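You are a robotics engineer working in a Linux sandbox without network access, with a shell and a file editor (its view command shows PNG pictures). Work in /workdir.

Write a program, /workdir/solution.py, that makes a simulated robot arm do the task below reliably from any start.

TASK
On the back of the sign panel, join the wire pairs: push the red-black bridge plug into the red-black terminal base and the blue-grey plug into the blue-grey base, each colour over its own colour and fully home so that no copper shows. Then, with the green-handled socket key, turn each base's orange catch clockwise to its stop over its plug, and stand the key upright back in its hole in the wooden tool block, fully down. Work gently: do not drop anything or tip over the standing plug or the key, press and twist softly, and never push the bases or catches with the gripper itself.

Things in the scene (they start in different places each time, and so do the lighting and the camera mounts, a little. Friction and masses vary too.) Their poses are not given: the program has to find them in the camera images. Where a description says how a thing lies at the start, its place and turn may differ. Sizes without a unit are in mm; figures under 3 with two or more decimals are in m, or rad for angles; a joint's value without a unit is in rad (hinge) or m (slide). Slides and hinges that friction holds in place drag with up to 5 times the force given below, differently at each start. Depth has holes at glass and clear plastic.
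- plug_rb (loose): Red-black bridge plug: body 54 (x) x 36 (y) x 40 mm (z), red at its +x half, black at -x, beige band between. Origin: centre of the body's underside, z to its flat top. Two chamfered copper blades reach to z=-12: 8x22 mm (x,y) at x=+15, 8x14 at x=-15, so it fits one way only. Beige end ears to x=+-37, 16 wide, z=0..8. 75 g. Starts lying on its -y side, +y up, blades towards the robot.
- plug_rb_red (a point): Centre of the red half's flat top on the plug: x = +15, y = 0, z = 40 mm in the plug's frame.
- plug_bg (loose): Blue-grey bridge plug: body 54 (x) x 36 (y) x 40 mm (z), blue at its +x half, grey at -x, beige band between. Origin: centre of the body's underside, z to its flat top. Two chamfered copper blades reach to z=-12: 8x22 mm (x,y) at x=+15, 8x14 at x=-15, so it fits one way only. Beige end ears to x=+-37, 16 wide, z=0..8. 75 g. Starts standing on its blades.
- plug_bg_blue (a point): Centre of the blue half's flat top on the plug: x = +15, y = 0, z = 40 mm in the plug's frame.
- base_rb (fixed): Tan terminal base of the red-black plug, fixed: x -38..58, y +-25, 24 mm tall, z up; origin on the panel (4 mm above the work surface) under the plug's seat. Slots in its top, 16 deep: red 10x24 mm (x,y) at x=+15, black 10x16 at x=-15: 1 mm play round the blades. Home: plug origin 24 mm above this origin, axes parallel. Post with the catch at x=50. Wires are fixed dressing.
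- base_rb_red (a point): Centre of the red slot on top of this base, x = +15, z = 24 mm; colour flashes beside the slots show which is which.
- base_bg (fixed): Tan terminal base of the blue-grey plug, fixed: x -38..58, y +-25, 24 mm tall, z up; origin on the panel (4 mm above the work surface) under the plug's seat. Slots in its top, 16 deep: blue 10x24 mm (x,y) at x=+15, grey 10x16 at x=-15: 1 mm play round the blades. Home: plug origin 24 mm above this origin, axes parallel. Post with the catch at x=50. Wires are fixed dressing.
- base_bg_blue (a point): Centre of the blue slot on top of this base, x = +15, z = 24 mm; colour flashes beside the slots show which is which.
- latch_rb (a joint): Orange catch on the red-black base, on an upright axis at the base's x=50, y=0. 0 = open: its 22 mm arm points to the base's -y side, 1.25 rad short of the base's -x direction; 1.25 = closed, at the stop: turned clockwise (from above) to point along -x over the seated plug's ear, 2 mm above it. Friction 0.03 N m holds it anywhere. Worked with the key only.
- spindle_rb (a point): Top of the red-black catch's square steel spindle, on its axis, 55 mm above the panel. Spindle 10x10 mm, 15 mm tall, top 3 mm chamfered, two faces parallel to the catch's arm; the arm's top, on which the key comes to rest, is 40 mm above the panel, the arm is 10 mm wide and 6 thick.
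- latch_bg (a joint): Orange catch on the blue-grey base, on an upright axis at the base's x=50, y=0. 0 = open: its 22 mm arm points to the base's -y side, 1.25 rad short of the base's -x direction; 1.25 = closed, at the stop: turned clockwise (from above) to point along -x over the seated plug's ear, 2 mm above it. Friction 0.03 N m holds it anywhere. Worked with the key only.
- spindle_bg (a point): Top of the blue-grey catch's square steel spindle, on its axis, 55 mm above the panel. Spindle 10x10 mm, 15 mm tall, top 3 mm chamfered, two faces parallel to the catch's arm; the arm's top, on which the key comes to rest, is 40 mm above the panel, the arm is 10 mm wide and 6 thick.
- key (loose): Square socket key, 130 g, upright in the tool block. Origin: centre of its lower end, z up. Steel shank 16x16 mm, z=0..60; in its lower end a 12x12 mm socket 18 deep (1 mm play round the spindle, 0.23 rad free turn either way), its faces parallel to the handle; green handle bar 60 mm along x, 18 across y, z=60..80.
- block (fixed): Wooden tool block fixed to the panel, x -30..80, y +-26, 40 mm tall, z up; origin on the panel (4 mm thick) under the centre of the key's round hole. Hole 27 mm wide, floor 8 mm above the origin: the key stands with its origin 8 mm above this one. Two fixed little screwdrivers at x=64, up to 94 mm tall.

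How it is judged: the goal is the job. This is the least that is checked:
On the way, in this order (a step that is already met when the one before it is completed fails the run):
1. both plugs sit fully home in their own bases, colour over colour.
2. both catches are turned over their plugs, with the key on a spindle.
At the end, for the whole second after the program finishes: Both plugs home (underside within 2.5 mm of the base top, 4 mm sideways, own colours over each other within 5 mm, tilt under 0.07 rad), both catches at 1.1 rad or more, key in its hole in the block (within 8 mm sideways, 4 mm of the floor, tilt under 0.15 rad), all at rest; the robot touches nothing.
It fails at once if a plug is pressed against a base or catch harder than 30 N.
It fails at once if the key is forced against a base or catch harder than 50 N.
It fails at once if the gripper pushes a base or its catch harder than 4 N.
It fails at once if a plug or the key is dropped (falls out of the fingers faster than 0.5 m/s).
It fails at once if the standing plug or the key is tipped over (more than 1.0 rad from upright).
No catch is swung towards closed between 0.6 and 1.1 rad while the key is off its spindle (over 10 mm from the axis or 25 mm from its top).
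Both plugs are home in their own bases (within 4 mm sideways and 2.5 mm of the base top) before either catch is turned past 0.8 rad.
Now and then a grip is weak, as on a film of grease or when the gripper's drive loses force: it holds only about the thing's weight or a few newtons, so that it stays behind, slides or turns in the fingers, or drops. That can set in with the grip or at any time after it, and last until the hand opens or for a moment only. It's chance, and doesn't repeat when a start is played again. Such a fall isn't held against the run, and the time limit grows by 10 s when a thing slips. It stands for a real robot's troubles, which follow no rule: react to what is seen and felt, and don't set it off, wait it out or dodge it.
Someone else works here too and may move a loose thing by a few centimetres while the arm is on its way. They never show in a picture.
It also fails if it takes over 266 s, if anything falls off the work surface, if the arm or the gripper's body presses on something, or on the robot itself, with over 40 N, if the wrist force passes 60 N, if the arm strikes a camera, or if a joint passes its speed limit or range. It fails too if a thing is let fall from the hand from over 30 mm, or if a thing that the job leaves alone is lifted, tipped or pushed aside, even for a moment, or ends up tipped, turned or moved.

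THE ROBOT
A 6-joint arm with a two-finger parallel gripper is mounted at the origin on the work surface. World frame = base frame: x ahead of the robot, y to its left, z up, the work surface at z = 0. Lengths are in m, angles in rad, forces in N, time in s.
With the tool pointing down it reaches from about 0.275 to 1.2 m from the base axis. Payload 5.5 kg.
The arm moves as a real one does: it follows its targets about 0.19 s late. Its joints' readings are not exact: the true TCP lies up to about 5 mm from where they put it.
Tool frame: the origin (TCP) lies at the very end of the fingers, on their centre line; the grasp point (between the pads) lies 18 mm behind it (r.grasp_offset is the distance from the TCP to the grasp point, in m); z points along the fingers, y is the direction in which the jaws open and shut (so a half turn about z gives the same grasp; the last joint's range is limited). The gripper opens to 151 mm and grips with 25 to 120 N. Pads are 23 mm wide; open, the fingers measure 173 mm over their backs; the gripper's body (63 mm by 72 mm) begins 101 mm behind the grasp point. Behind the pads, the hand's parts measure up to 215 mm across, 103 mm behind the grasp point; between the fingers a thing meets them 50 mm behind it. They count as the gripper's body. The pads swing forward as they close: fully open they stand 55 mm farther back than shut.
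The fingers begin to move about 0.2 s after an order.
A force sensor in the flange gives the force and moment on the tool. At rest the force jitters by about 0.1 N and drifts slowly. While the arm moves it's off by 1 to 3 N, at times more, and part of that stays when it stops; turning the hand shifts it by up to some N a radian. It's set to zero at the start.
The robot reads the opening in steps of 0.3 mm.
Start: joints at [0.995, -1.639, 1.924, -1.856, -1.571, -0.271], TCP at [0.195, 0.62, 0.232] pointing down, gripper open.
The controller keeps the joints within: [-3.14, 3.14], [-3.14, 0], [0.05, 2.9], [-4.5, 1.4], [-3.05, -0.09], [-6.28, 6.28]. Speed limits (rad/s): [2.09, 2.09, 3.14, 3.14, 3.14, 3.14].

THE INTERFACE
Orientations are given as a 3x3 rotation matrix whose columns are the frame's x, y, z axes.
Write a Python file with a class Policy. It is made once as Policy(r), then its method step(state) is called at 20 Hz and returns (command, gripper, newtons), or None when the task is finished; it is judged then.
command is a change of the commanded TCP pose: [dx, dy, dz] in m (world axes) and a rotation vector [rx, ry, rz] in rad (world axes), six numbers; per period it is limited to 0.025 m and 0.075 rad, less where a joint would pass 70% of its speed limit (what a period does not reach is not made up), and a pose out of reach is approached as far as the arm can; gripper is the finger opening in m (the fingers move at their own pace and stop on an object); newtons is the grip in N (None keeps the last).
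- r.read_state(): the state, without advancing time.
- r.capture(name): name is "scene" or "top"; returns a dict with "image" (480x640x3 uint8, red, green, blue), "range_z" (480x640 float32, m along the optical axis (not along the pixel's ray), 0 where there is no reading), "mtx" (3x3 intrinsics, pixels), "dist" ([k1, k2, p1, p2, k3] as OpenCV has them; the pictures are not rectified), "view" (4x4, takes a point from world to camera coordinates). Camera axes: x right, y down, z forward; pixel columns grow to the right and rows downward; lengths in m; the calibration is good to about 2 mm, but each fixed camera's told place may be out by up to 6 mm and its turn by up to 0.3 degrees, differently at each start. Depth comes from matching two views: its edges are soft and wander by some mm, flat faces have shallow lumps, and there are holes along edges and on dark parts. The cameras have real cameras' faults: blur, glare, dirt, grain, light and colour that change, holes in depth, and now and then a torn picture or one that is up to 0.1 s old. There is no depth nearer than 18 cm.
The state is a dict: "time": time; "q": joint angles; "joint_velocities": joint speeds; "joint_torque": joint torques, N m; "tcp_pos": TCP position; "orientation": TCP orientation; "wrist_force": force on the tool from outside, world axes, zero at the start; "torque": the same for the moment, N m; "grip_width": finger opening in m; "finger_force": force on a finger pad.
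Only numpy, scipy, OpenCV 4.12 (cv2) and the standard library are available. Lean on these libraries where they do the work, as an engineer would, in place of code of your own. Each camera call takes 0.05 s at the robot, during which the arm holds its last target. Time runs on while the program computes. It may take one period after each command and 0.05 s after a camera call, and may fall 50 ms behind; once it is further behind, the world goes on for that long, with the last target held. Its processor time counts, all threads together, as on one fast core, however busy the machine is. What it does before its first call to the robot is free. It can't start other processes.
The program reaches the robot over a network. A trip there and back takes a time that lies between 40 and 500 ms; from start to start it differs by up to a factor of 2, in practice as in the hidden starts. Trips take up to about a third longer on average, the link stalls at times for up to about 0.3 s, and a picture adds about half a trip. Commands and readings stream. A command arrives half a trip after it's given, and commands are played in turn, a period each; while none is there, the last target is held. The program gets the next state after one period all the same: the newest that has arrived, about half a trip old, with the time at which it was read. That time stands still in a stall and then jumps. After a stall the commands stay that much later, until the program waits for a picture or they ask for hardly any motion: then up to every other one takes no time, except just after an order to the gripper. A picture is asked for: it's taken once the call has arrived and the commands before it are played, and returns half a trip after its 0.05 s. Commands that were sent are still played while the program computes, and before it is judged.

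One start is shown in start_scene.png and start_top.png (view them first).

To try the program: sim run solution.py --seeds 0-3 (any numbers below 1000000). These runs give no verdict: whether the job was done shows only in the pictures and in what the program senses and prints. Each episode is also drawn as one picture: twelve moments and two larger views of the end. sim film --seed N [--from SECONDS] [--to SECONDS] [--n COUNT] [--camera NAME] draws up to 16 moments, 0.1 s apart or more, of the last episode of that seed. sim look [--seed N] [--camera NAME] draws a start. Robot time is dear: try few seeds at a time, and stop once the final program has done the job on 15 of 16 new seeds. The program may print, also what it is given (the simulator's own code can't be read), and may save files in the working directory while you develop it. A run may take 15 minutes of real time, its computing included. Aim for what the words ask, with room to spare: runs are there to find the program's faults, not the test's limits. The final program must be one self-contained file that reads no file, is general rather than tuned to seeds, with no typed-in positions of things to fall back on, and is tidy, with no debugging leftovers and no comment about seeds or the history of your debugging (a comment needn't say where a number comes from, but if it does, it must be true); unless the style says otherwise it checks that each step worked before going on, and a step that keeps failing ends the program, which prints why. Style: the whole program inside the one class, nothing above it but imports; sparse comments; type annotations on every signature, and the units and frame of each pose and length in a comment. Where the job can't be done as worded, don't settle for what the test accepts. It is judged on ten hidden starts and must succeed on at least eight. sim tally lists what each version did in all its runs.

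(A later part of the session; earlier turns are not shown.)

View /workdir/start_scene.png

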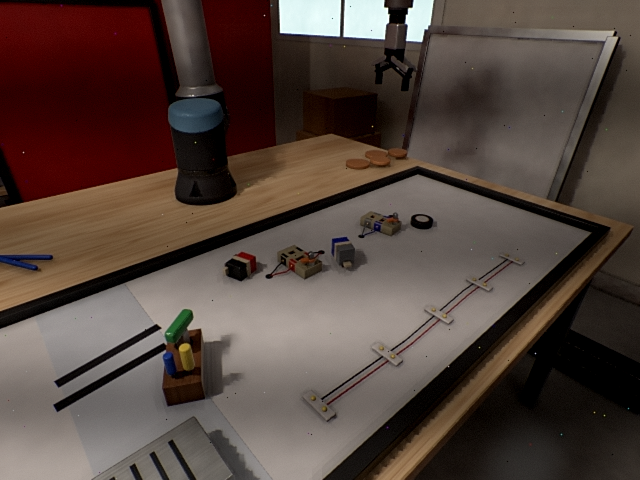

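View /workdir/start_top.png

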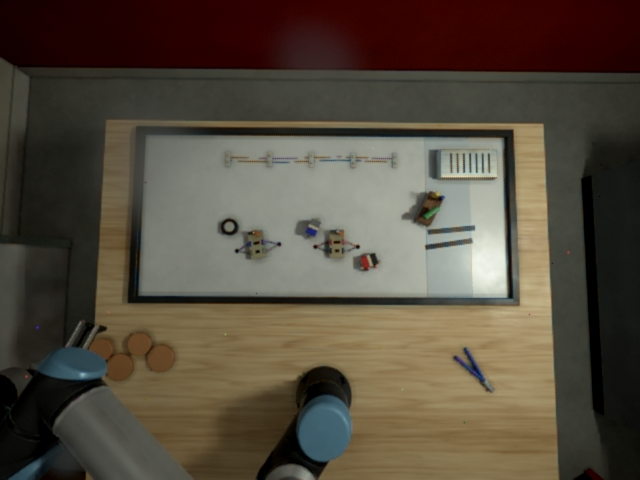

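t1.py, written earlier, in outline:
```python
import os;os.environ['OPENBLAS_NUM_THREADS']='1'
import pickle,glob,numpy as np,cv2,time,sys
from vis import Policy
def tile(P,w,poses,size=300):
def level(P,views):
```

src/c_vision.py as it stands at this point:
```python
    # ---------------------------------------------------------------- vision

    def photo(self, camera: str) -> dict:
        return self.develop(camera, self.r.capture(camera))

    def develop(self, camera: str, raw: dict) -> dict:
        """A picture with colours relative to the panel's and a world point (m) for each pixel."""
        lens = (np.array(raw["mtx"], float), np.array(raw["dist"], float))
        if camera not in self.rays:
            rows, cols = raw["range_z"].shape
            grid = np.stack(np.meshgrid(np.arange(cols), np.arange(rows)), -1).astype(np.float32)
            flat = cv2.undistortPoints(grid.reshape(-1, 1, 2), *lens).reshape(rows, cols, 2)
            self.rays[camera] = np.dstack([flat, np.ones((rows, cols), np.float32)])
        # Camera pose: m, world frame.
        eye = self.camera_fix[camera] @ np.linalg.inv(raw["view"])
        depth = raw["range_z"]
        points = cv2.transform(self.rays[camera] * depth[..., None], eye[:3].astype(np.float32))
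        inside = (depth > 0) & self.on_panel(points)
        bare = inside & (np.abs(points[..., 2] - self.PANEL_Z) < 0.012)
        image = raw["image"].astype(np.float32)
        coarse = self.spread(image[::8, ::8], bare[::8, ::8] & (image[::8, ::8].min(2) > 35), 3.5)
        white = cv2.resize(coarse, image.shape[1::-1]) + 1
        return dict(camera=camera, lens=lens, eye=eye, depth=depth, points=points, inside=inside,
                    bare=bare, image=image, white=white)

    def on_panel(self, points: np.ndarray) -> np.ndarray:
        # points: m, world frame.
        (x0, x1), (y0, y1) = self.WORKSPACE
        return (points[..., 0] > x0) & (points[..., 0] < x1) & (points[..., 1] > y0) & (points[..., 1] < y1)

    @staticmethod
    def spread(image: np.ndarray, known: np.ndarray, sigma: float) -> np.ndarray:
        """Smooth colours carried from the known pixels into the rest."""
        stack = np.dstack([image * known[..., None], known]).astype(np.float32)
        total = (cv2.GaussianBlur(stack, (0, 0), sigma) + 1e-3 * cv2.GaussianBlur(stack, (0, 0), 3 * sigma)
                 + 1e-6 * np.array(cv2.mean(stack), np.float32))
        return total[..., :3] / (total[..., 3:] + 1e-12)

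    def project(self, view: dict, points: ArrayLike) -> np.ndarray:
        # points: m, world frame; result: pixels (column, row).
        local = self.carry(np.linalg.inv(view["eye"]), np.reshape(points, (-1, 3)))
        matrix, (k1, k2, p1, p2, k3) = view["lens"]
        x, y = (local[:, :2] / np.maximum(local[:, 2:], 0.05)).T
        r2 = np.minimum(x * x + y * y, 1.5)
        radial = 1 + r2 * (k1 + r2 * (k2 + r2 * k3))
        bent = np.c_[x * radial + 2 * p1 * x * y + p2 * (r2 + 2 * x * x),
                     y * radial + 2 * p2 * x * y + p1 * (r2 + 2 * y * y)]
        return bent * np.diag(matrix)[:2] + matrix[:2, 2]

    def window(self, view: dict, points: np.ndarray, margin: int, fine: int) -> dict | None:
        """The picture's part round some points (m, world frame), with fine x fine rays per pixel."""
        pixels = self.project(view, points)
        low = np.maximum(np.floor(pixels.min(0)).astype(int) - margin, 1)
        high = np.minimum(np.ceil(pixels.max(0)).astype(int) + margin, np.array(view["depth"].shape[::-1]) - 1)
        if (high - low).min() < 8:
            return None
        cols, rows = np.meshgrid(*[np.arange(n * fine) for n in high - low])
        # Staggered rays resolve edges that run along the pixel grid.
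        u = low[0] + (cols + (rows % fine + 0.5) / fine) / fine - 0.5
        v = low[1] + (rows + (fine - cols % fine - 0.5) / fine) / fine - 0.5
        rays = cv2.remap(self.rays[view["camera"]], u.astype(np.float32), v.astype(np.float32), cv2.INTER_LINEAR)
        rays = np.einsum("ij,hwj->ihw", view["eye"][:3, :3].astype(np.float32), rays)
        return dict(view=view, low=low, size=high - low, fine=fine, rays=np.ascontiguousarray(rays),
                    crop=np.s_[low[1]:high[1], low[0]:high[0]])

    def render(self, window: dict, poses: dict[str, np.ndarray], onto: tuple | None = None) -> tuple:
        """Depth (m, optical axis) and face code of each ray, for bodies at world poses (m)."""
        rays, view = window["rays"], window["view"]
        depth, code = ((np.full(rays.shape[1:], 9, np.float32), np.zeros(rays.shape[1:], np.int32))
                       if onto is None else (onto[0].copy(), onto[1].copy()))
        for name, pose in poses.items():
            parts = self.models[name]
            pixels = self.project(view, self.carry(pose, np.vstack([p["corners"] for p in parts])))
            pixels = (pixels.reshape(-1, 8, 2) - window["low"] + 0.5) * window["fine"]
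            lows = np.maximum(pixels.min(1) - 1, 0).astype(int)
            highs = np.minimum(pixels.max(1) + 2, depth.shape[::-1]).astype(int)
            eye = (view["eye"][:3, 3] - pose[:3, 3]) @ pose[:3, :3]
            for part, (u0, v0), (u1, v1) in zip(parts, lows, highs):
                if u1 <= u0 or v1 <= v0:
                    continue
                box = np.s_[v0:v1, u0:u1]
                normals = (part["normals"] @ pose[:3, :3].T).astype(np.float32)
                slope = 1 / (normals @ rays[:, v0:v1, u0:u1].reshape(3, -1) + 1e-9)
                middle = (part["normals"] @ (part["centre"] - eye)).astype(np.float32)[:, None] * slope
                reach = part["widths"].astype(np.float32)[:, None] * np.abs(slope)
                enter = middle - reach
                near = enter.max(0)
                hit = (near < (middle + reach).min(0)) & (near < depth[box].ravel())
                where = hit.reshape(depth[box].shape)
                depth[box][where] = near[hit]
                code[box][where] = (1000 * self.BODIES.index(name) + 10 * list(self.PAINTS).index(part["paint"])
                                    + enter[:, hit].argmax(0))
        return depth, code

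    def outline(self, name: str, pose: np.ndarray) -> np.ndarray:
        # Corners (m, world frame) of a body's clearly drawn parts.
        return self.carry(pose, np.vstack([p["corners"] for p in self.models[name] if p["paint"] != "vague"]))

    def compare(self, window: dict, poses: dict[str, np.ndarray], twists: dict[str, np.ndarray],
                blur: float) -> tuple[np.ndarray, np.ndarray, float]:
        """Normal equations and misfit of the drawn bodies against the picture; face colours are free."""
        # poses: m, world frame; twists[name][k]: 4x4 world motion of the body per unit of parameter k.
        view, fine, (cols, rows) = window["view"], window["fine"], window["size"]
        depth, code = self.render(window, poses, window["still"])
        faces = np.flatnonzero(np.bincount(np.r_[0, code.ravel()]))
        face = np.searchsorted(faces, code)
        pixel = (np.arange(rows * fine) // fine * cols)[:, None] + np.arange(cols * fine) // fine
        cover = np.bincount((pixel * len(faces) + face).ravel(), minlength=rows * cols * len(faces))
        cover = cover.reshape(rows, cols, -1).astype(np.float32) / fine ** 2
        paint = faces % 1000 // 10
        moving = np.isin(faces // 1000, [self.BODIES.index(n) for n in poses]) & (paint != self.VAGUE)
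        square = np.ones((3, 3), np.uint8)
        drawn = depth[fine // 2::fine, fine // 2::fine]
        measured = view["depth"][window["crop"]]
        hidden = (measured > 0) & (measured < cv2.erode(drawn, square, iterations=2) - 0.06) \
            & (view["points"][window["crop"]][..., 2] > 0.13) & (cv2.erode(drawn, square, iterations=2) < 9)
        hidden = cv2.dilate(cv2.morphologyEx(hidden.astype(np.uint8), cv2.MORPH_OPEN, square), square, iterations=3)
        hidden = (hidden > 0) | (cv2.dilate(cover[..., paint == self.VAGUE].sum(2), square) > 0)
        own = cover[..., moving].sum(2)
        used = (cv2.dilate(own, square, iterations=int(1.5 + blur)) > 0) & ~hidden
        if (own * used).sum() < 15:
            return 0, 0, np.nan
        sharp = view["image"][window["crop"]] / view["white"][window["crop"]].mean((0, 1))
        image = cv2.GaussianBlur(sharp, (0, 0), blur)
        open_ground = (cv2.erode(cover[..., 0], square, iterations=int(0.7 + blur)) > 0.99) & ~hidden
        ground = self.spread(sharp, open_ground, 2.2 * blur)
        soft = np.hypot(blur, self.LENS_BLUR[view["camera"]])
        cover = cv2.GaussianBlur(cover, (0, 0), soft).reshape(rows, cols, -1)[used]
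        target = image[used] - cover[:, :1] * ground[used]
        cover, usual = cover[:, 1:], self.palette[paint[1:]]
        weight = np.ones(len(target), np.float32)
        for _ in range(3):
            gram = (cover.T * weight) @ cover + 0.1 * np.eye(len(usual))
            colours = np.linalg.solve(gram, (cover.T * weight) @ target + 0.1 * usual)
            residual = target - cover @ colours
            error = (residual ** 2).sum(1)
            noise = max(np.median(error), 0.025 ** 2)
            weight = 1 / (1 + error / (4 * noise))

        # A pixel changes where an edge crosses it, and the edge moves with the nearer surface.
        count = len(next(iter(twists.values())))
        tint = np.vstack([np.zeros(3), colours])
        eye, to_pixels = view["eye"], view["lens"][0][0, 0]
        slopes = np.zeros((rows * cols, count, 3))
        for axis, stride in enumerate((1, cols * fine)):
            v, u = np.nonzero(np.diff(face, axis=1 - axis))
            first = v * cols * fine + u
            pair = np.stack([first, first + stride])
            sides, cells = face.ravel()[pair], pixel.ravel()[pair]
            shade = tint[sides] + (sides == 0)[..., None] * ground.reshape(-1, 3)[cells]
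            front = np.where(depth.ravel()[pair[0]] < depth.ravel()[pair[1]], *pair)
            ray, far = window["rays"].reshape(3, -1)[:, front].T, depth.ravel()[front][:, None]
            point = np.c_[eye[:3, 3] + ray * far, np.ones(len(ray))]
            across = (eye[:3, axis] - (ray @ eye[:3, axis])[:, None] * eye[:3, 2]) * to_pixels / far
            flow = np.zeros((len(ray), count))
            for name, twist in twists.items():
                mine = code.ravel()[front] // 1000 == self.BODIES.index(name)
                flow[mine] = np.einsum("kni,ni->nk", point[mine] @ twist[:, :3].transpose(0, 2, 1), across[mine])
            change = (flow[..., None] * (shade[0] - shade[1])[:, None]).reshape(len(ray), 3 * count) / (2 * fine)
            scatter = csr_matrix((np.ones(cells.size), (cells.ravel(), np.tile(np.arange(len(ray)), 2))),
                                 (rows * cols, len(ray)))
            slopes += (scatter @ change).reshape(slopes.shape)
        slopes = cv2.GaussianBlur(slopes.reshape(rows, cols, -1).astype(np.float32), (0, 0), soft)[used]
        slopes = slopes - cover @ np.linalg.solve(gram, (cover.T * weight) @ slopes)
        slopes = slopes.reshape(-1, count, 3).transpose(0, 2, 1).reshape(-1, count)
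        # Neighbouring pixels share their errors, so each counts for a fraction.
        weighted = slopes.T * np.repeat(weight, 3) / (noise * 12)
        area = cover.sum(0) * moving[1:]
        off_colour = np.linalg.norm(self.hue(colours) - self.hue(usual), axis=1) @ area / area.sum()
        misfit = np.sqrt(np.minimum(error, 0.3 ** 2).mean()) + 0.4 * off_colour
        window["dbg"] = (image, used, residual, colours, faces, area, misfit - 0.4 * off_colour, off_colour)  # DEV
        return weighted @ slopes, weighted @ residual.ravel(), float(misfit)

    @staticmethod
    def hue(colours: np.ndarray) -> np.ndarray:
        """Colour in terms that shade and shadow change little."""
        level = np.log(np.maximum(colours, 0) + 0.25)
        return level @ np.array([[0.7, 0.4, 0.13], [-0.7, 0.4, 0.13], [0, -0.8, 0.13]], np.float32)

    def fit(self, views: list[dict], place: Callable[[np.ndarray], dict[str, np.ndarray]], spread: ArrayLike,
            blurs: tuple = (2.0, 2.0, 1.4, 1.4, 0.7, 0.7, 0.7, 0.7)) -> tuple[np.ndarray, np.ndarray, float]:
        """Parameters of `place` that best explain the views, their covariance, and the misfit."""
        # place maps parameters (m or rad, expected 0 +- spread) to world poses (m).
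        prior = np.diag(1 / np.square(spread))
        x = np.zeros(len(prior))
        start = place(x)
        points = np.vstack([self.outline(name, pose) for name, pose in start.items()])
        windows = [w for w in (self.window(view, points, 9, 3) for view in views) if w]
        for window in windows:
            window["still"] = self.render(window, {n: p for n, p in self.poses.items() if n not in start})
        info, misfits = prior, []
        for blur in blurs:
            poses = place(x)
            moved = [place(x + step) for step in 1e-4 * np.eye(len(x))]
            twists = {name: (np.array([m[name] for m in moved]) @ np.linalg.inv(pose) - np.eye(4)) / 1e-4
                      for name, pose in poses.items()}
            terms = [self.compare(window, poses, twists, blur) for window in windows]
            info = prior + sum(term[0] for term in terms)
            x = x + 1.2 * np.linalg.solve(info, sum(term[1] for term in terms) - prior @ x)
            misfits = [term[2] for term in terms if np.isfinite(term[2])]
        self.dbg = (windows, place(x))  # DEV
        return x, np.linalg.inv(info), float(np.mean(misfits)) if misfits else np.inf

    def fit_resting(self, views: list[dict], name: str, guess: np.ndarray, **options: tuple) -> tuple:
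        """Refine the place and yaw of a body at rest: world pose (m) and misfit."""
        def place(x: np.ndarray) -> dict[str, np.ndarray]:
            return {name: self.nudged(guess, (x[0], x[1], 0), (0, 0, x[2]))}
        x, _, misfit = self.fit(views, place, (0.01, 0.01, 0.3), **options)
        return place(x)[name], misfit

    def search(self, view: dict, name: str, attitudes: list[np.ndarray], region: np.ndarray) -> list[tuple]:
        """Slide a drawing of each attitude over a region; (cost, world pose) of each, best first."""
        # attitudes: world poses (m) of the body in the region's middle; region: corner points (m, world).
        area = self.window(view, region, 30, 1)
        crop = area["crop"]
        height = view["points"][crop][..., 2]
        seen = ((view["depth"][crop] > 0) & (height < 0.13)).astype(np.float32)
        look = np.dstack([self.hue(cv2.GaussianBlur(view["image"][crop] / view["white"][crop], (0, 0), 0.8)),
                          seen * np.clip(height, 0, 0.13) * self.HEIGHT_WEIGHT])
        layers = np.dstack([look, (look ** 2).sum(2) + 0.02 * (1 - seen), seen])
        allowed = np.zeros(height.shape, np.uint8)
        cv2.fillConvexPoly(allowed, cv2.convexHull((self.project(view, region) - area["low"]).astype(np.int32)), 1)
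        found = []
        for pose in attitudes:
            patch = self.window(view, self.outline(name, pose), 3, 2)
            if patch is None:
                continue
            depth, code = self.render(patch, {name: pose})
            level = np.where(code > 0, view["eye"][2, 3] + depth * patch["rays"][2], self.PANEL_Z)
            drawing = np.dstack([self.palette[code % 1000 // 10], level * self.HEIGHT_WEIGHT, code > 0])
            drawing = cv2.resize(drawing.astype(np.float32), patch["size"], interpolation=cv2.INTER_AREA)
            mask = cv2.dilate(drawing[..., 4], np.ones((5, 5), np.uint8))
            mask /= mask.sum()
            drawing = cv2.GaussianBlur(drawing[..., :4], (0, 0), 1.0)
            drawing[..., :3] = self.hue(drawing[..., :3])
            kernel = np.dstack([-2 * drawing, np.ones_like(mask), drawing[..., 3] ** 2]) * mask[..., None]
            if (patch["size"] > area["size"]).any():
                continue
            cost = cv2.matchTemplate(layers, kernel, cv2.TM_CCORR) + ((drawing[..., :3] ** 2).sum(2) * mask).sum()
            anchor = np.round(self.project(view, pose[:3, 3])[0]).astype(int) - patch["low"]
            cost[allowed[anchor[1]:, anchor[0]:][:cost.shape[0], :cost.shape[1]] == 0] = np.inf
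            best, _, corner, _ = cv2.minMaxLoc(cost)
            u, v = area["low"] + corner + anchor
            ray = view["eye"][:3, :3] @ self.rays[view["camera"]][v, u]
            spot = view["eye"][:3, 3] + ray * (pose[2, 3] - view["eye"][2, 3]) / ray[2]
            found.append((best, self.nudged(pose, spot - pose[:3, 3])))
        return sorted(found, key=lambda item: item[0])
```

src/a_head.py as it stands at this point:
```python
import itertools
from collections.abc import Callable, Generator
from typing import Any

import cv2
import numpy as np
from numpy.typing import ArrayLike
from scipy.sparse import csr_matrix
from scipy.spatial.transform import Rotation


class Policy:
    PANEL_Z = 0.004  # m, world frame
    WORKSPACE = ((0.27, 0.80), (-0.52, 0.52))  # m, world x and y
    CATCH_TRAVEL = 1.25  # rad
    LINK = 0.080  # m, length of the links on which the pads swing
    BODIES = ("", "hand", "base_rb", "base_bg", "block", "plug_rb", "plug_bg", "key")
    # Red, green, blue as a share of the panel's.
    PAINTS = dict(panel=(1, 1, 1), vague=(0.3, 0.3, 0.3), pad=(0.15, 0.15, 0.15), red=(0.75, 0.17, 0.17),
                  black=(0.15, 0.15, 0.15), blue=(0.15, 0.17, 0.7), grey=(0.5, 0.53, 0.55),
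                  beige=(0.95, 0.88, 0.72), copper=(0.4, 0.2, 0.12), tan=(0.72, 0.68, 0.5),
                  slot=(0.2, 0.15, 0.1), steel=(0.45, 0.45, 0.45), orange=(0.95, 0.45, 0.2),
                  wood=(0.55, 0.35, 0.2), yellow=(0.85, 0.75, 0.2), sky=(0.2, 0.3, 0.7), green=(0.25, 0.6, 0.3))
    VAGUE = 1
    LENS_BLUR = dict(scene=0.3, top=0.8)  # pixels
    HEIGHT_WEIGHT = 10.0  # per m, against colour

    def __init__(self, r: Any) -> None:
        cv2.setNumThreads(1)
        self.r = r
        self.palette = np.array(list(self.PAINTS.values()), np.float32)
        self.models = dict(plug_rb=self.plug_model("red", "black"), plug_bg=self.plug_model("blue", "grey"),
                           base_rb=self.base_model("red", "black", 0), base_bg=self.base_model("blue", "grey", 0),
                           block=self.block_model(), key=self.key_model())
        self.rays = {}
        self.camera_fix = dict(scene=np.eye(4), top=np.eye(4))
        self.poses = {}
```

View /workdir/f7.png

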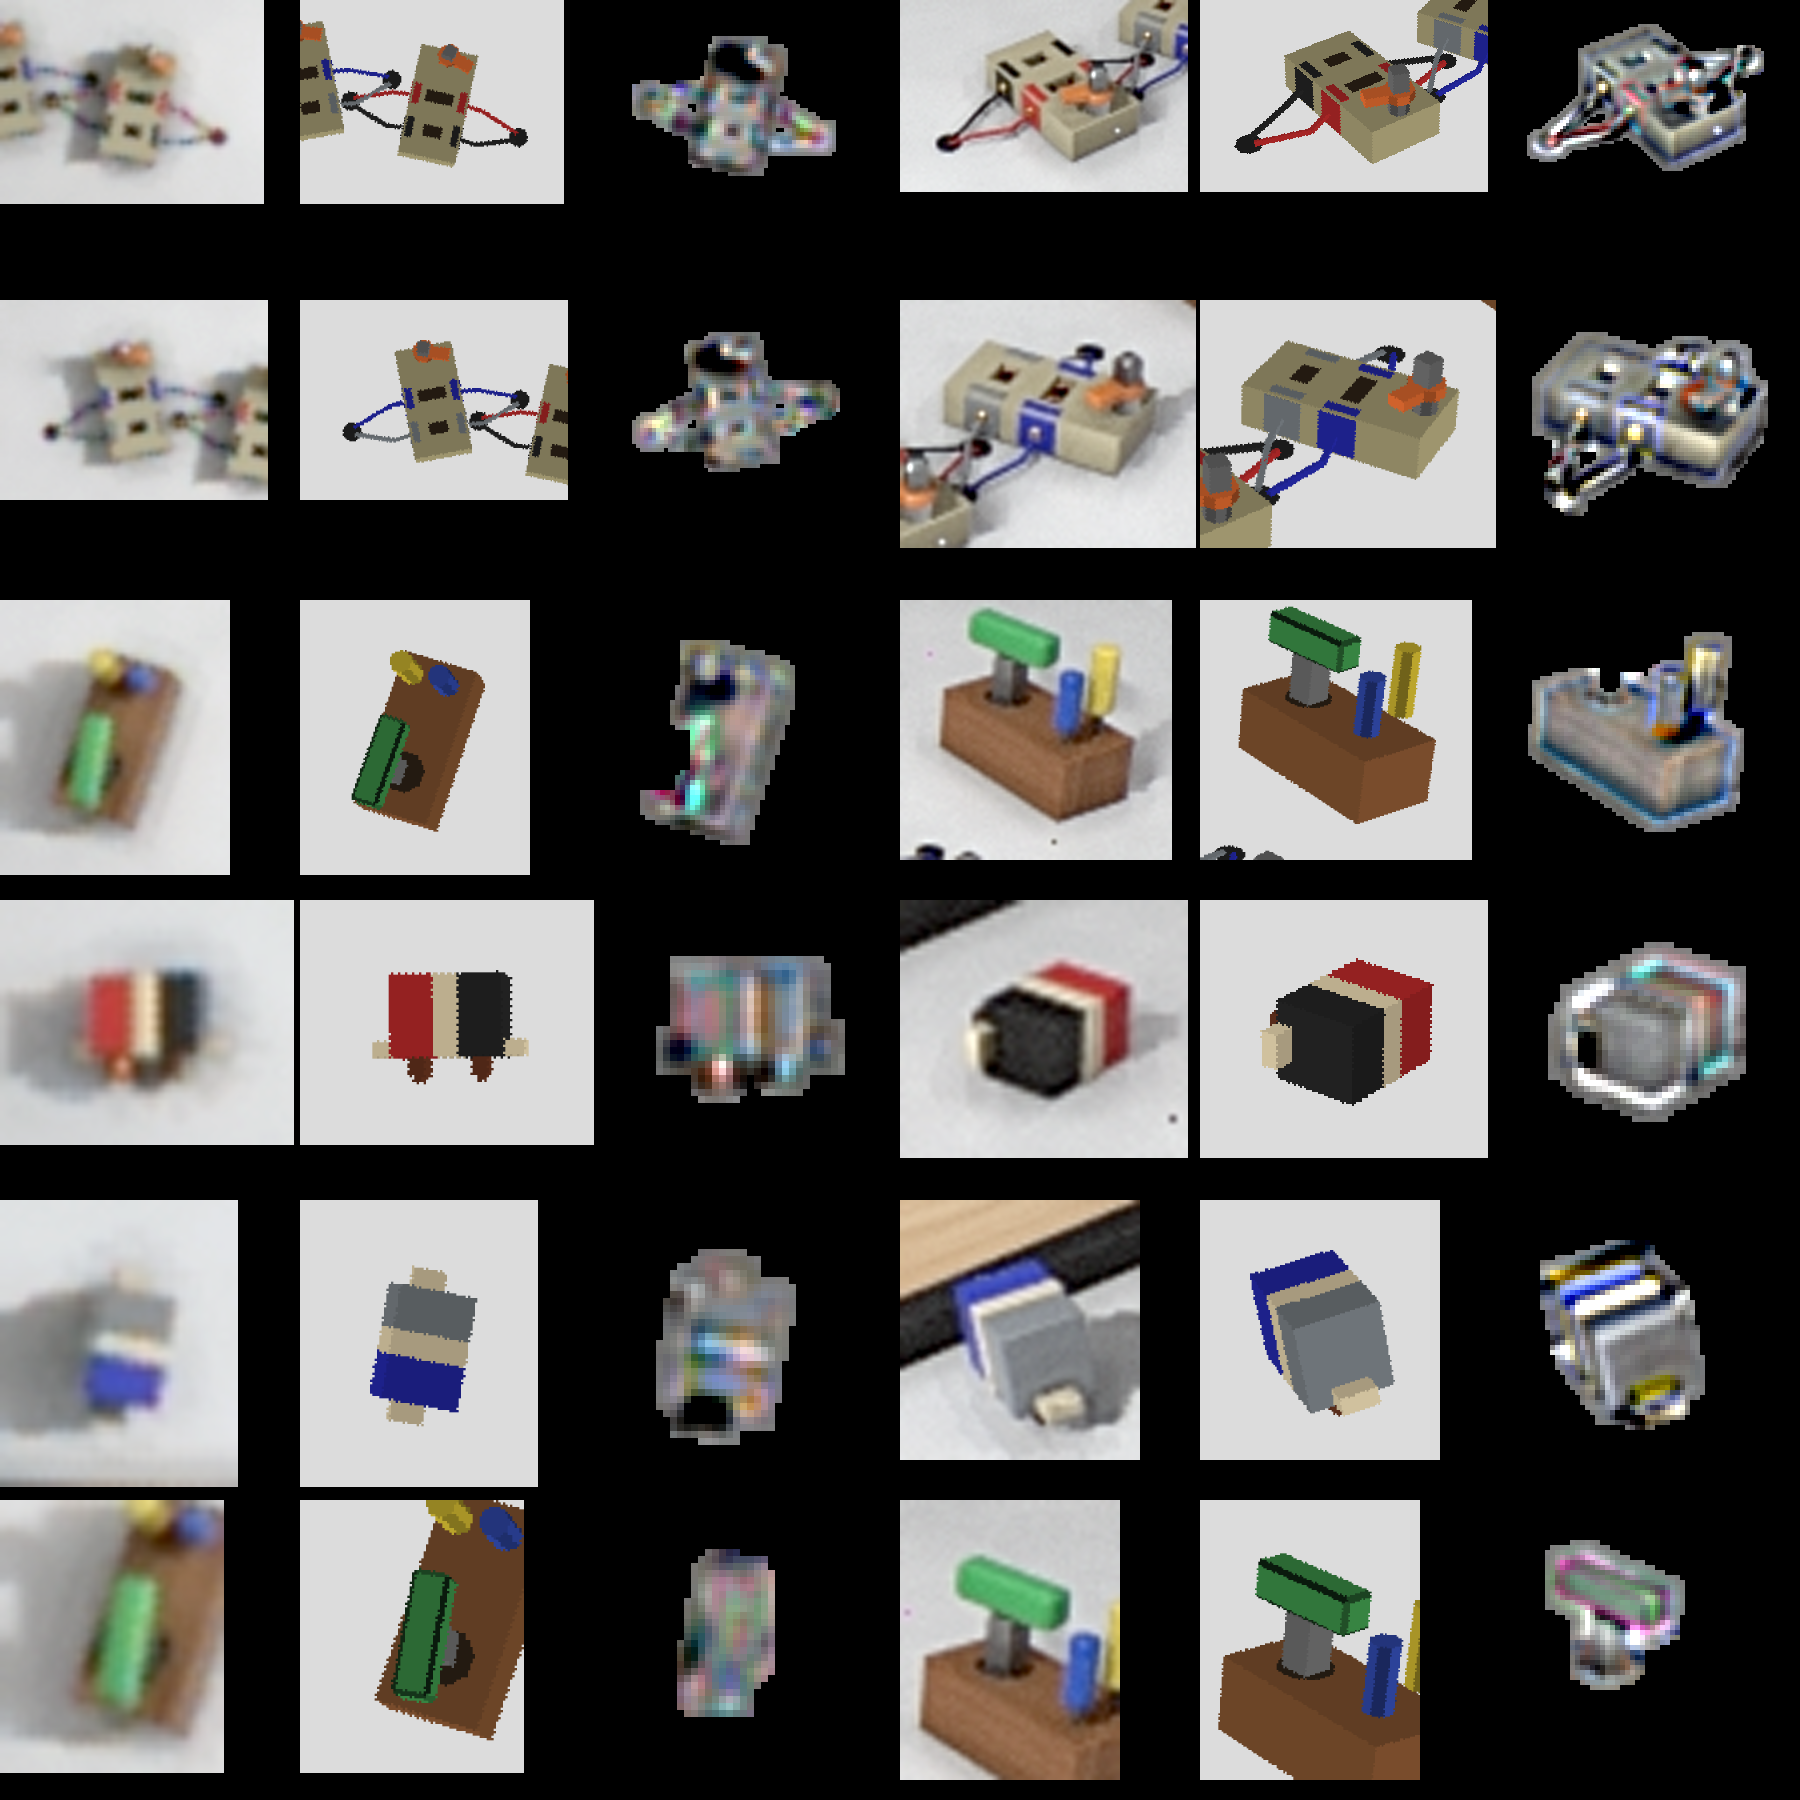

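```bash
cd /workdir; python3 - <<'E'
import re
s=open('src/c_vision.py').read()
a=s.index('    def search(')
s=s[:a]+'''    def search(self, view: dict, drawings: list[dict[str, np.ndarray]], region: np.ndarray,
               taken: tuple[np.ndarray, ...] = ()) -> list[tuple[float, np.ndarray]]:
        """Slide each drawing over a region: its cost and its first body's world pose (m), best first."""
        # drawings: bodies at world poses (m) in the region's middle; region, taken: world points (m).
        area = self.window(view, region, 32, 1)
        if area is None:
            return []
        crop = area["crop"]
        height = view["points"][crop][..., 2]
        seen = ((view["depth"][crop] > 0) & (height < 0.13)).astype(np.float32)
        look = np.dstack([self.hue(cv2.GaussianBlur(view["image"][crop] / view["white"][crop], (0, 0), 0.8)),
                          seen * np.clip(height, 0, 0.13) * self.HEIGHT_WEIGHT])
        size = [fft.next_fast_len(n, real=True) for n in height.shape]
        layers = np.dstack([look, (look ** 2).sum(2) + 0.02 * (1 - seen), seen])
        layers = fft.rfft2(layers.transpose(2, 0, 1), size)
        allowed = np.zeros(size, np.uint8)
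        cv2.fillConvexPoly(allowed, cv2.convexHull((self.project(view, region) - area["low"]).astype(np.int32)), 1)
        for point in taken:
            cv2.circle(allowed, (self.project(view, point)[0] - area["low"]).astype(int).tolist(), 14, 0, -1)
        found = []
        for poses in drawings:
            patch = self.window(view, np.vstack([self.outline(*item) for item in poses.items()]), 3, 2)
            if patch is None:
                continue
            depth, code = self.render(patch, poses)
            level = np.where(code > 0, view["eye"][2, 3] + depth * patch["rays"][2], self.PANEL_Z)
            drawing = np.dstack([self.palette[code % 1000 // 10], level * self.HEIGHT_WEIGHT, code > 0])
            drawing = cv2.resize(drawing.astype(np.float32), patch["size"], interpolation=cv2.INTER_AREA)
            mask = cv2.dilate(drawing[..., 4], np.ones((5, 5), np.uint8))
            mask /= mask.sum()
            drawing = cv2.GaussianBlur(drawing[..., :4], (0, 0), 1.0)
            drawing[..., :3] = self.hue(drawing[..., :3])
            kernel = np.dstack([-2 * drawing, np.ones_like(mask), drawing[..., 3] ** 2]) * mask[..., None]
            cost = fft.irfft2((layers * fft.rfft2(kernel.transpose(2, 0, 1), size).conj()).sum(0), size)
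            pose = next(iter(poses.values()))
            anchor = self.project(view, pose[:3, 3])[0] - patch["low"]
            whole = np.round(anchor).astype(int)
            best, _, spot, _ = cv2.minMaxLoc(np.roll(cost, whole[::-1], (0, 1)), allowed)
            pixel = (area["low"] + spot + anchor - whole).tolist()
            ray = view["eye"][:3, :3] @ cv2.getRectSubPix(self.rays[view["camera"]], (1, 1), pixel)[0, 0]
            shift = view["eye"][:3, 3] + ray * (pose[2, 3] - view["eye"][2, 3]) / ray[2] - pose[:3, 3]
            found.append((best + ((drawing[..., :3] ** 2).sum(2) * mask).sum(), self.nudged(pose, shift)))
        return sorted(found, key=lambda item: item[0])

    @staticmethod
    def square(centre: np.ndarray, half: float) -> np.ndarray:
        # Corners of a level square; m, world frame.
        return centre + half * np.array([[1, 1, 0], [1, -1, 0], [-1, -1, 0], [-1, 1, 0]])

    def spun(self, name: str, pose: np.ndarray, count: int = 24) -> list[dict[str, np.ndarray]]:
        # The world pose (m) at evenly spread yaws.
        return [{name: self.nudged(pose, turn=(0, 0, 2 * np.pi * k / count))} for k in range(count)]

    def best_fit(self, views: list[dict], name: str, found: list[tuple], count: int = 3) -> tuple:
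        # World pose (m) and misfit of the best among the first candidates of a search.
        fits = [self.fit_resting(views, name, pose) for _, pose in found[:count]]
        return min(fits, key=lambda item: item[1], default=(None, np.inf))

    def level_camera(self, views: list[dict]) -> None:
        """Correct a camera's height and tilt so that it sees the panel where the panel is."""
        points = np.vstack([view["points"][view["bare"]][::7] for view in views]).astype(float)
        middle = points.mean(0)
        terms = np.c_[points[:, :2] - middle[:2], np.ones(len(points))]
        keep = np.ones(len(points), bool)
        for _ in range(4):
            plane = np.linalg.lstsq(terms[keep], points[keep, 2], rcond=None)[0]
            error = points[:, 2] - terms @ plane
            keep = np.abs(error) < 2.3 * error[keep].std()
        fix = self.nudged(np.eye(4), turn=(-plane[1], plane[0], 0), pivot=views[0]["eye"][:3, 3])
        fix[2, 3] += self.PANEL_Z - self.carry(fix, (middle[0], middle[1], plane[2]))[2]
        self.move_camera(views, fix)

    def move_camera(self, views: list[dict], fix: np.ndarray) -> None:
        # fix: correction (m, world frame) of the camera that took these views.
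        self.camera_fix[views[0]["camera"]] = fix @ self.camera_fix[views[0]["camera"]]
        for view in views:
            view["eye"] = fix @ view["eye"]
            view["points"] = cv2.transform(view["points"], fix[:3].astype(np.float32))

    def survey(self, scenes: list[dict], tops: list[dict]) -> bool:
        """Find everything from above, then make the two cameras agree on it."""
        self.level_camera(scenes)
        self.level_camera(tops)
        top, scene = tops[-1], scenes[-1]
        region = np.array([[x, y, self.PANEL_Z] for x in self.WORKSPACE[0] for y in self.WORKSPACE[1]])
        middle = self.pose(region.mean(0))
        self.poses = {}
        for name, rest in (("key", self.KEY_HOME), ("plug_bg", self.pose((0, 0, 0.012))),
                           ("plug_rb", self.pose((0, 0, 0.018), (np.pi / 2, 0, 0)))):
            drawings = self.spun(name, middle @ self.pose(*rest) if name == "key" else middle @ rest)
            found = self.search(top, drawings, region + [0, 0, drawings[0][name][2, 3] - self.PANEL_Z])
            self.poses[name] = self.best_fit([top], name, found)[0]
        foot = self.pose((*self.poses["key"][:2, 3], self.PANEL_Z))
        drawings = [dict(drawing, key=self.poses["key"]) for drawing in self.spun("block", foot)]
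        self.poses["block"] = self.best_fit([top], "block", self.search(top, drawings, self.square(foot[:3, 3], 0.008)))[0]
        sites = []
        for name in ("base_rb", "base_bg"):
            taken = tuple(pose[:3, 3] for pose in [*self.poses.values(), *sites])
            sites.append(self.best_fit([top], name, self.search(top, self.spun(name, middle), region, taken))[0])
        self.poses.update(base_rb=sites[0], base_bg=sites[1])

        above = {name: self.fit_resting(tops, name, pose)[0] for name, pose in self.poses.items()}
        shifts = [self.search(scene, [{name: pose}], self.square(pose[:3, 3], 0.025))[0][1] - pose
                  for name, pose in above.items()]
        self.poses = {name: self.nudged(pose, np.median(shifts, 0)[:3, 3]) for name, pose in above.items()}
        for _ in range(2):
            for name, pose in self.poses.items():
                self.poses[name] = self.fit_resting([scene], name, pose)[0]
        self.cmp = (dict(above), dict(self.poses))  # DEV
        seen_above = np.array([pose[:3, 3] for pose in above.values()])
        seen_aslant = np.array([pose[:3, 3] for pose in self.poses.values()])
        centre = seen_aslant.mean(0)

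        def shift(x: np.ndarray) -> np.ndarray:
            return self.nudged(np.eye(4), (x[0], x[1], 0), (0, 0, x[2]), centre)

        def gaps(x: np.ndarray) -> np.ndarray:
            return np.r_[(self.carry(shift(x), seen_above) - seen_aslant).ravel(), 0.1 * x[2]]
        x = least_squares(gaps, np.r_[np.median(seen_aslant - seen_above, 0)[:2], 0], loss="cauchy", f_scale=0.001).x
        self.gap = gaps(x)[:-1].reshape(-1, 3)[:, :2] * 1000, x  # DEV
        self.move_camera(tops, shift(x / 2))
        self.move_camera(scenes, shift(x / 2) @ np.linalg.inv(shift(x)))
        self.poses = {name: shift(x / 2) @ pose for name, pose in above.items()}

        views = [scene, top]
        pairs = [{name: self.fit_resting(views, name, self.poses[site], blurs=(1.0, 0.7, 0.7)) for name, site in zip(("base_rb", "base_bg"), order)}
                 for order in (("base_rb", "base_bg"), ("base_bg", "base_rb"))]
        self.pairs = [[m for _, m in p.values()] for p in pairs]  # DEV
        self.poses.update({name: pose for name, (pose, _) in min(pairs, key=lambda p: sum(m for _, m in p.values())).items()})
        misfits = {}
        for name, pose in self.poses.items():
            self.poses[name], misfits[name] = self.fit_resting(scenes + tops, name, pose, blurs=(1.0, 0.7, 0.7, 0.7))
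        self.misfits = misfits  # DEV
        return max(misfits.values()) < self.MISFIT

'''
s=s.replace('''sharp = view["image"][window["crop"]] / view["white"][window["crop"]].mean((0, 1))''','''sharp = (view["image"][window["crop"]] / view["white"][window["crop"]].mean((0, 1))) ** self.GAMMA''')
s=s.replace("self.palette[paint[1:]]","self.palette[paint[1:]] ** self.GAMMA")
s=s.replace("self.hue(colours) - self.hue(usual)","self.hue(np.maximum(colours, 0) ** (1 / self.GAMMA)) - self.hue(self.palette[paint[1:]])")
s=s.replace('''(("key", self.KEY_HOME), ("plug_bg"''','''(("key", self.pose((0, 0, 0.008))), ("plug_bg"''').replace('''middle @ self.pose(*rest) if name == "key" else middle @ rest''','middle @ rest')
open('src/c_vision.py','w').write(s)
s=open('src/a_head.py').read()
s=s.replace("from scipy.sparse","from scipy import fft\nfrom scipy.optimize import least_squares\nfrom scipy.sparse").replace("    VAGUE = 1","    VAGUE = 1\n    GAMMA = 2.0\n    MISFIT = 0.25")
s=s.replace("red=(0.75, 0.17, 0.17)","red=(0.75, 0.22, 0.2)").replace("black=(0.15, 0.15, 0.15)","black=(0.19, 0.19, 0.18)").replace("blue=(0.15, 0.17, 0.7)","blue=(0.2, 0.21, 0.65)").replace("wood=(0.55, 0.35, 0.2)","wood=(0.58, 0.39, 0.26)").replace("green=(0.25, 0.6, 0.3)","green=(0.3, 0.6, 0.33)").replace("yellow=(0.85, 0.75, 0.2)","yellow=(0.92, 0.82, 0.35)").replace("sky=(0.2, 0.3, 0.7)","sky=(0.28, 0.36, 0.7)").replace("tan=(0.72, 0.68, 0.5)","tan=(0.74, 0.7, 0.54)")
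open('src/a_head.py','w').write(s)
E
cat src/a_head.py src/b_models.py src/c_vision.py > vis.py
cat > t2.py <<'E'
from t1 import *
S=[]
for f in sorted(glob.glob('d/c*.pkl')):
    caps=pickle.load(open(f,'rb'));P=Policy(None)
    t=time.process_time()
    sc=[P.develop(*c) for c in caps[0::2][:2]];tp=[P.develop(*c) for c in caps[1::2][:2]]
    print(f,P.survey(sc,tp),round(time.process_time()-t,2),P.gap[1],np.array(P.pairs).ravel())
    tl=[]
    for i,n in enumerate(P.poses):
        print('  ',n.ljust(8),P.poses[n][:2,3],round(yaw(P.poses[n]),3),P.gap[0][i],round(yaw(P.cmp[0][n])+P.gap[1][2]-yaw(P.cmp[1][n]),3),round(P.misfits[n],3))
        P.fit_resting([tp[0],sc[0]],n,P.poses[n],blurs=(.7,));tl.append(np.hstack([tile(P,w,P.dbg[1]) for w in P.dbg[0]]))
    cv2.imwrite('f%s.png'%f[3],np.vstack(tl));S.append((f,P.poses,P.camera_fix))
pickle.dump(S,open('e/S.pkl','wb'))
E
python3 t2.py
cat > t3.py <<'E'
from t1 import *
S=pickle.load(open('e/S.pkl','rb'));D=[]
for f,po,fx in S:
    P=Policy(None);P.poses=po;P.camera_fix=fx;caps=pickle.load(open(f,'rb'));D.append((P,[P.develop(*c) for c in caps[2:4]]))
if __name__=='__main__':
 for g in (1.0,1.6,2.0,2.4):
  for b in (0.1,0.4,0.7,1.0):
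    Policy.GAMMA=g;Policy.LENS_BLUR=dict(scene=b,top=b);o=[]
    for P,vs in D:
      r=[]
      for v in vs:
        for n in ('plug_rb','block'):
            P.fit_resting([v],n,P.poses[n],blurs=(.7,.7,.7));d=P.dbg[0][0]['dbg'];r.append(np.sqrt(np.mean(d[2]**2))/d[0][d[1]].std())
      o.append(r)
    print(g,b,np.mean(o,0))
E
python3 t3.py
```

```text
d/c0_871.pkl True 4.09 [-0.002 -0.003  0.002] [0.197 0.194   inf   inf]
   key      [0.431 0.37 ] 0.337 [-15.413  18.027] 0.289 0.238
   plug_bg  [ 0.44  -0.135] 1.375 [-2.182  0.659] 0.017 0.187
   plug_rb  [0.563 0.239] 1.885 [0.414 0.615] 0.01 0.171
   block    [0.452 0.339] -0.471 [-3.833 -7.387] 0.027 0.196
   base_rb  [0.566 0.005] -0.337 [-0.149 -0.525] -0.0 0.196
   base_bg  [ 0.557 -0.117] 0.154 [ 0.751 -0.536] -0.002 0.192
d/c1_870.pkl False 5.1 [ 0.011 -0.007  0.007] [0.191 0.189   inf   inf]
   key      [ 0.706 -0.185] 2.56 [-4.52  -0.579] 0.015 0.237
   plug_bg  [0.455 0.182] 1.315 [-0.413  0.478] -0.013 0.195
   plug_rb  [ 0.449 -0.229] 1.337 [-0.42 -1.44] 0.025 0.181
   block    [ 0.708 -0.182] 1.488 [ 5.313 11.065] 0.272 0.293
   base_rb  [ 0.651 -0.06 ] 0.312 [ 1.695 -0.066] 0.011 0.192
   base_bg  [0.612 0.093] -0.066 [0.336 0.812] 0.014 0.192
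d/c2_1681.pkl False 4.45 [ 0.009 -0.005  0.009] [0.192 0.191   inf   inf]
   key      [ 0.768 -0.364] 0.275 [ 0.399 10.965] 0.214 0.231
   plug_bg  [ 0.473 -0.143] 2.842 [-0.748 -0.201] 0.019 0.188
   plug_rb  [0.429 0.036] 1.513 [-3.092  0.492] 0.009 0.196
   block    [ 0.748 -0.309] -1.589 [11.827 -3.028] -0.151 0.267
   base_rb  [ 0.563 -0.024] -0.151 [-0.113 -0.842] 0.009 0.191
   base_bg  [0.627 0.209] -0.32 [0.646 0.907] 0.004 0.189
d/c3_1674.pkl False 5.21 [ 0.001 -0.003 -0.001] [0.185 0.196   inf   inf]
   key      [ 0.773 -0.411] 3.14 [17.595 -1.746] -6.159 0.258
   plug_bg  [0.442 0.111] 1.917 [-0.158  1.297] -0.032 0.224
   plug_rb  [ 0.477 -0.032] 1.63 [-1.003 -0.271] 0.033 0.22
   block    [ 0.82  -0.442] -3.124 [-0.02   2.891] 0.029 0.299
   base_rb  [0.605 0.16 ] -0.288 [0.176 0.293] 0.008 0.184
   base_bg  [ 0.631 -0.181] -0.31 [ 0.619 -0.458] -0.002 0.197
d/c4_1678.pkl False 3.91 [-0.001 -0.002 -0.006] [0.186 0.186   inf   inf]
   key      [ 0.809 -0.419] -3.075 [-9.54  -5.578] 6.218 0.229
   plug_bg  [ 0.433 -0.03 ] 2.02 [-2.067 -0.346] 0.01 0.189
   plug_rb  [0.48  0.031] 1.622 [-0.331 -0.222] 0.004 0.169
   block    [ 0.776 -0.44 ] -1.566 [0.207 0.85 ] -0.023 0.309
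   base_rb  [ 0.635 -0.084] 0.059 [ 0.097 -3.328] -0.003 0.179
   base_bg  [0.546 0.2  ] -0.237 [0.954 1.369] -0.005 0.186
d/c5_1680.pkl True 3.72 [ 0.004 -0.003  0.006] [0.185 0.196   inf   inf]
   key      [ 0.56  -0.243] 0.151 [-4.458 -8.744] 0.179 0.24
   plug_bg  [0.557 0.232] 0.48 [-0.04   0.518] -0.002 0.183
   plug_rb  [ 0.452 -0.14 ] 1.525 [-1.545 -0.208] 0.014 0.192
   block    [ 0.561 -0.236] 0.191 [0.045 1.659] -0.03 0.173
   base_rb  [0.611 0.046] -0.294 [ 0.174 -0.145] -0.003 0.189
   base_bg  [ 0.607 -0.131] -0.223 [ 0.883 -0.492] -0.004 0.195
d/c6_3357.pkl False 3.92 [ 0.004 -0.004  0.003] [0.189 0.194   inf   inf]
   key      [ 0.494 -0.038] 2.698 [ 0.458 -7.286] 0.197 0.257
   plug_bg  [ 0.517 -0.029] 1.013 [0.591 2.89 ] 0.093 0.244
   plug_rb  [ 0.564 -0.113] 0.967 [-0.736 -0.436] -0.001 0.186
   block    [ 0.502 -0.026] 2.131 [-11.376   9.392] -0.04 0.307
   base_rb  [0.638 0.075] -0.083 [-0.217  1.129] 0.009 0.187
   base_bg  [ 0.657 -0.028] -0.122 [-0.045 -0.521] 0.003 0.192
d/c7_3365.pkl True 3.48 [ 0.011  0.001 -0.002] [0.185 0.184   inf   inf]
   key      [0.596 0.234] -0.136 [1.669 2.728] 0.049 0.151
   plug_bg  [ 0.398 -0.193] 2.966 [0.03  0.225] 0.029 0.17
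   plug_rb  [0.444 0.172] 1.624 [-0.604  0.166] 0.0 0.163
   block    [0.595 0.234] -0.279 [-1.057 -2.211] 0.005 0.128
   base_rb  [ 0.63  -0.073] -0.195 [ 0.246 -0.234] 0.006 0.185
   base_bg  [0.648 0.038] 0.221 [ 0.253 -0.103] -0.002 0.186
1.0 0.1 [0.222 0.427 0.244 0.35 ]
1.0 0.4 [0.219 0.424 0.228 0.34 ]
1.0 0.7 [0.222 0.419 0.215 0.324]
1.0 1.0 [0.239 0.417 0.215 0.315]
1.6 0.1 [0.21  0.401 0.247 0.341]
1.6 0.4 [0.208 0.396 0.234 0.328]
1.6 0.7 [0.213 0.391 0.225 0.314]
1.6 1.0 [0.231 0.39  0.222 0.304]
2.0 0.1 [0.21  0.392 0.255 0.337]
2.0 0.4 [0.209 0.387 0.241 0.325]
2.0 0.7 [0.215 0.382 0.228 0.309]
2.0 1.0 [0.234 0.38  0.226 0.297]
2.4 0.1 [0.215 0.389 0.265 0.333]
2.4 0.4 [0.213 0.384 0.253 0.32 ]
2.4 0.7 [0.22  0.378 0.239 0.303]
2.4 1.0 [0.24  0.375 0.233 0.295]
```

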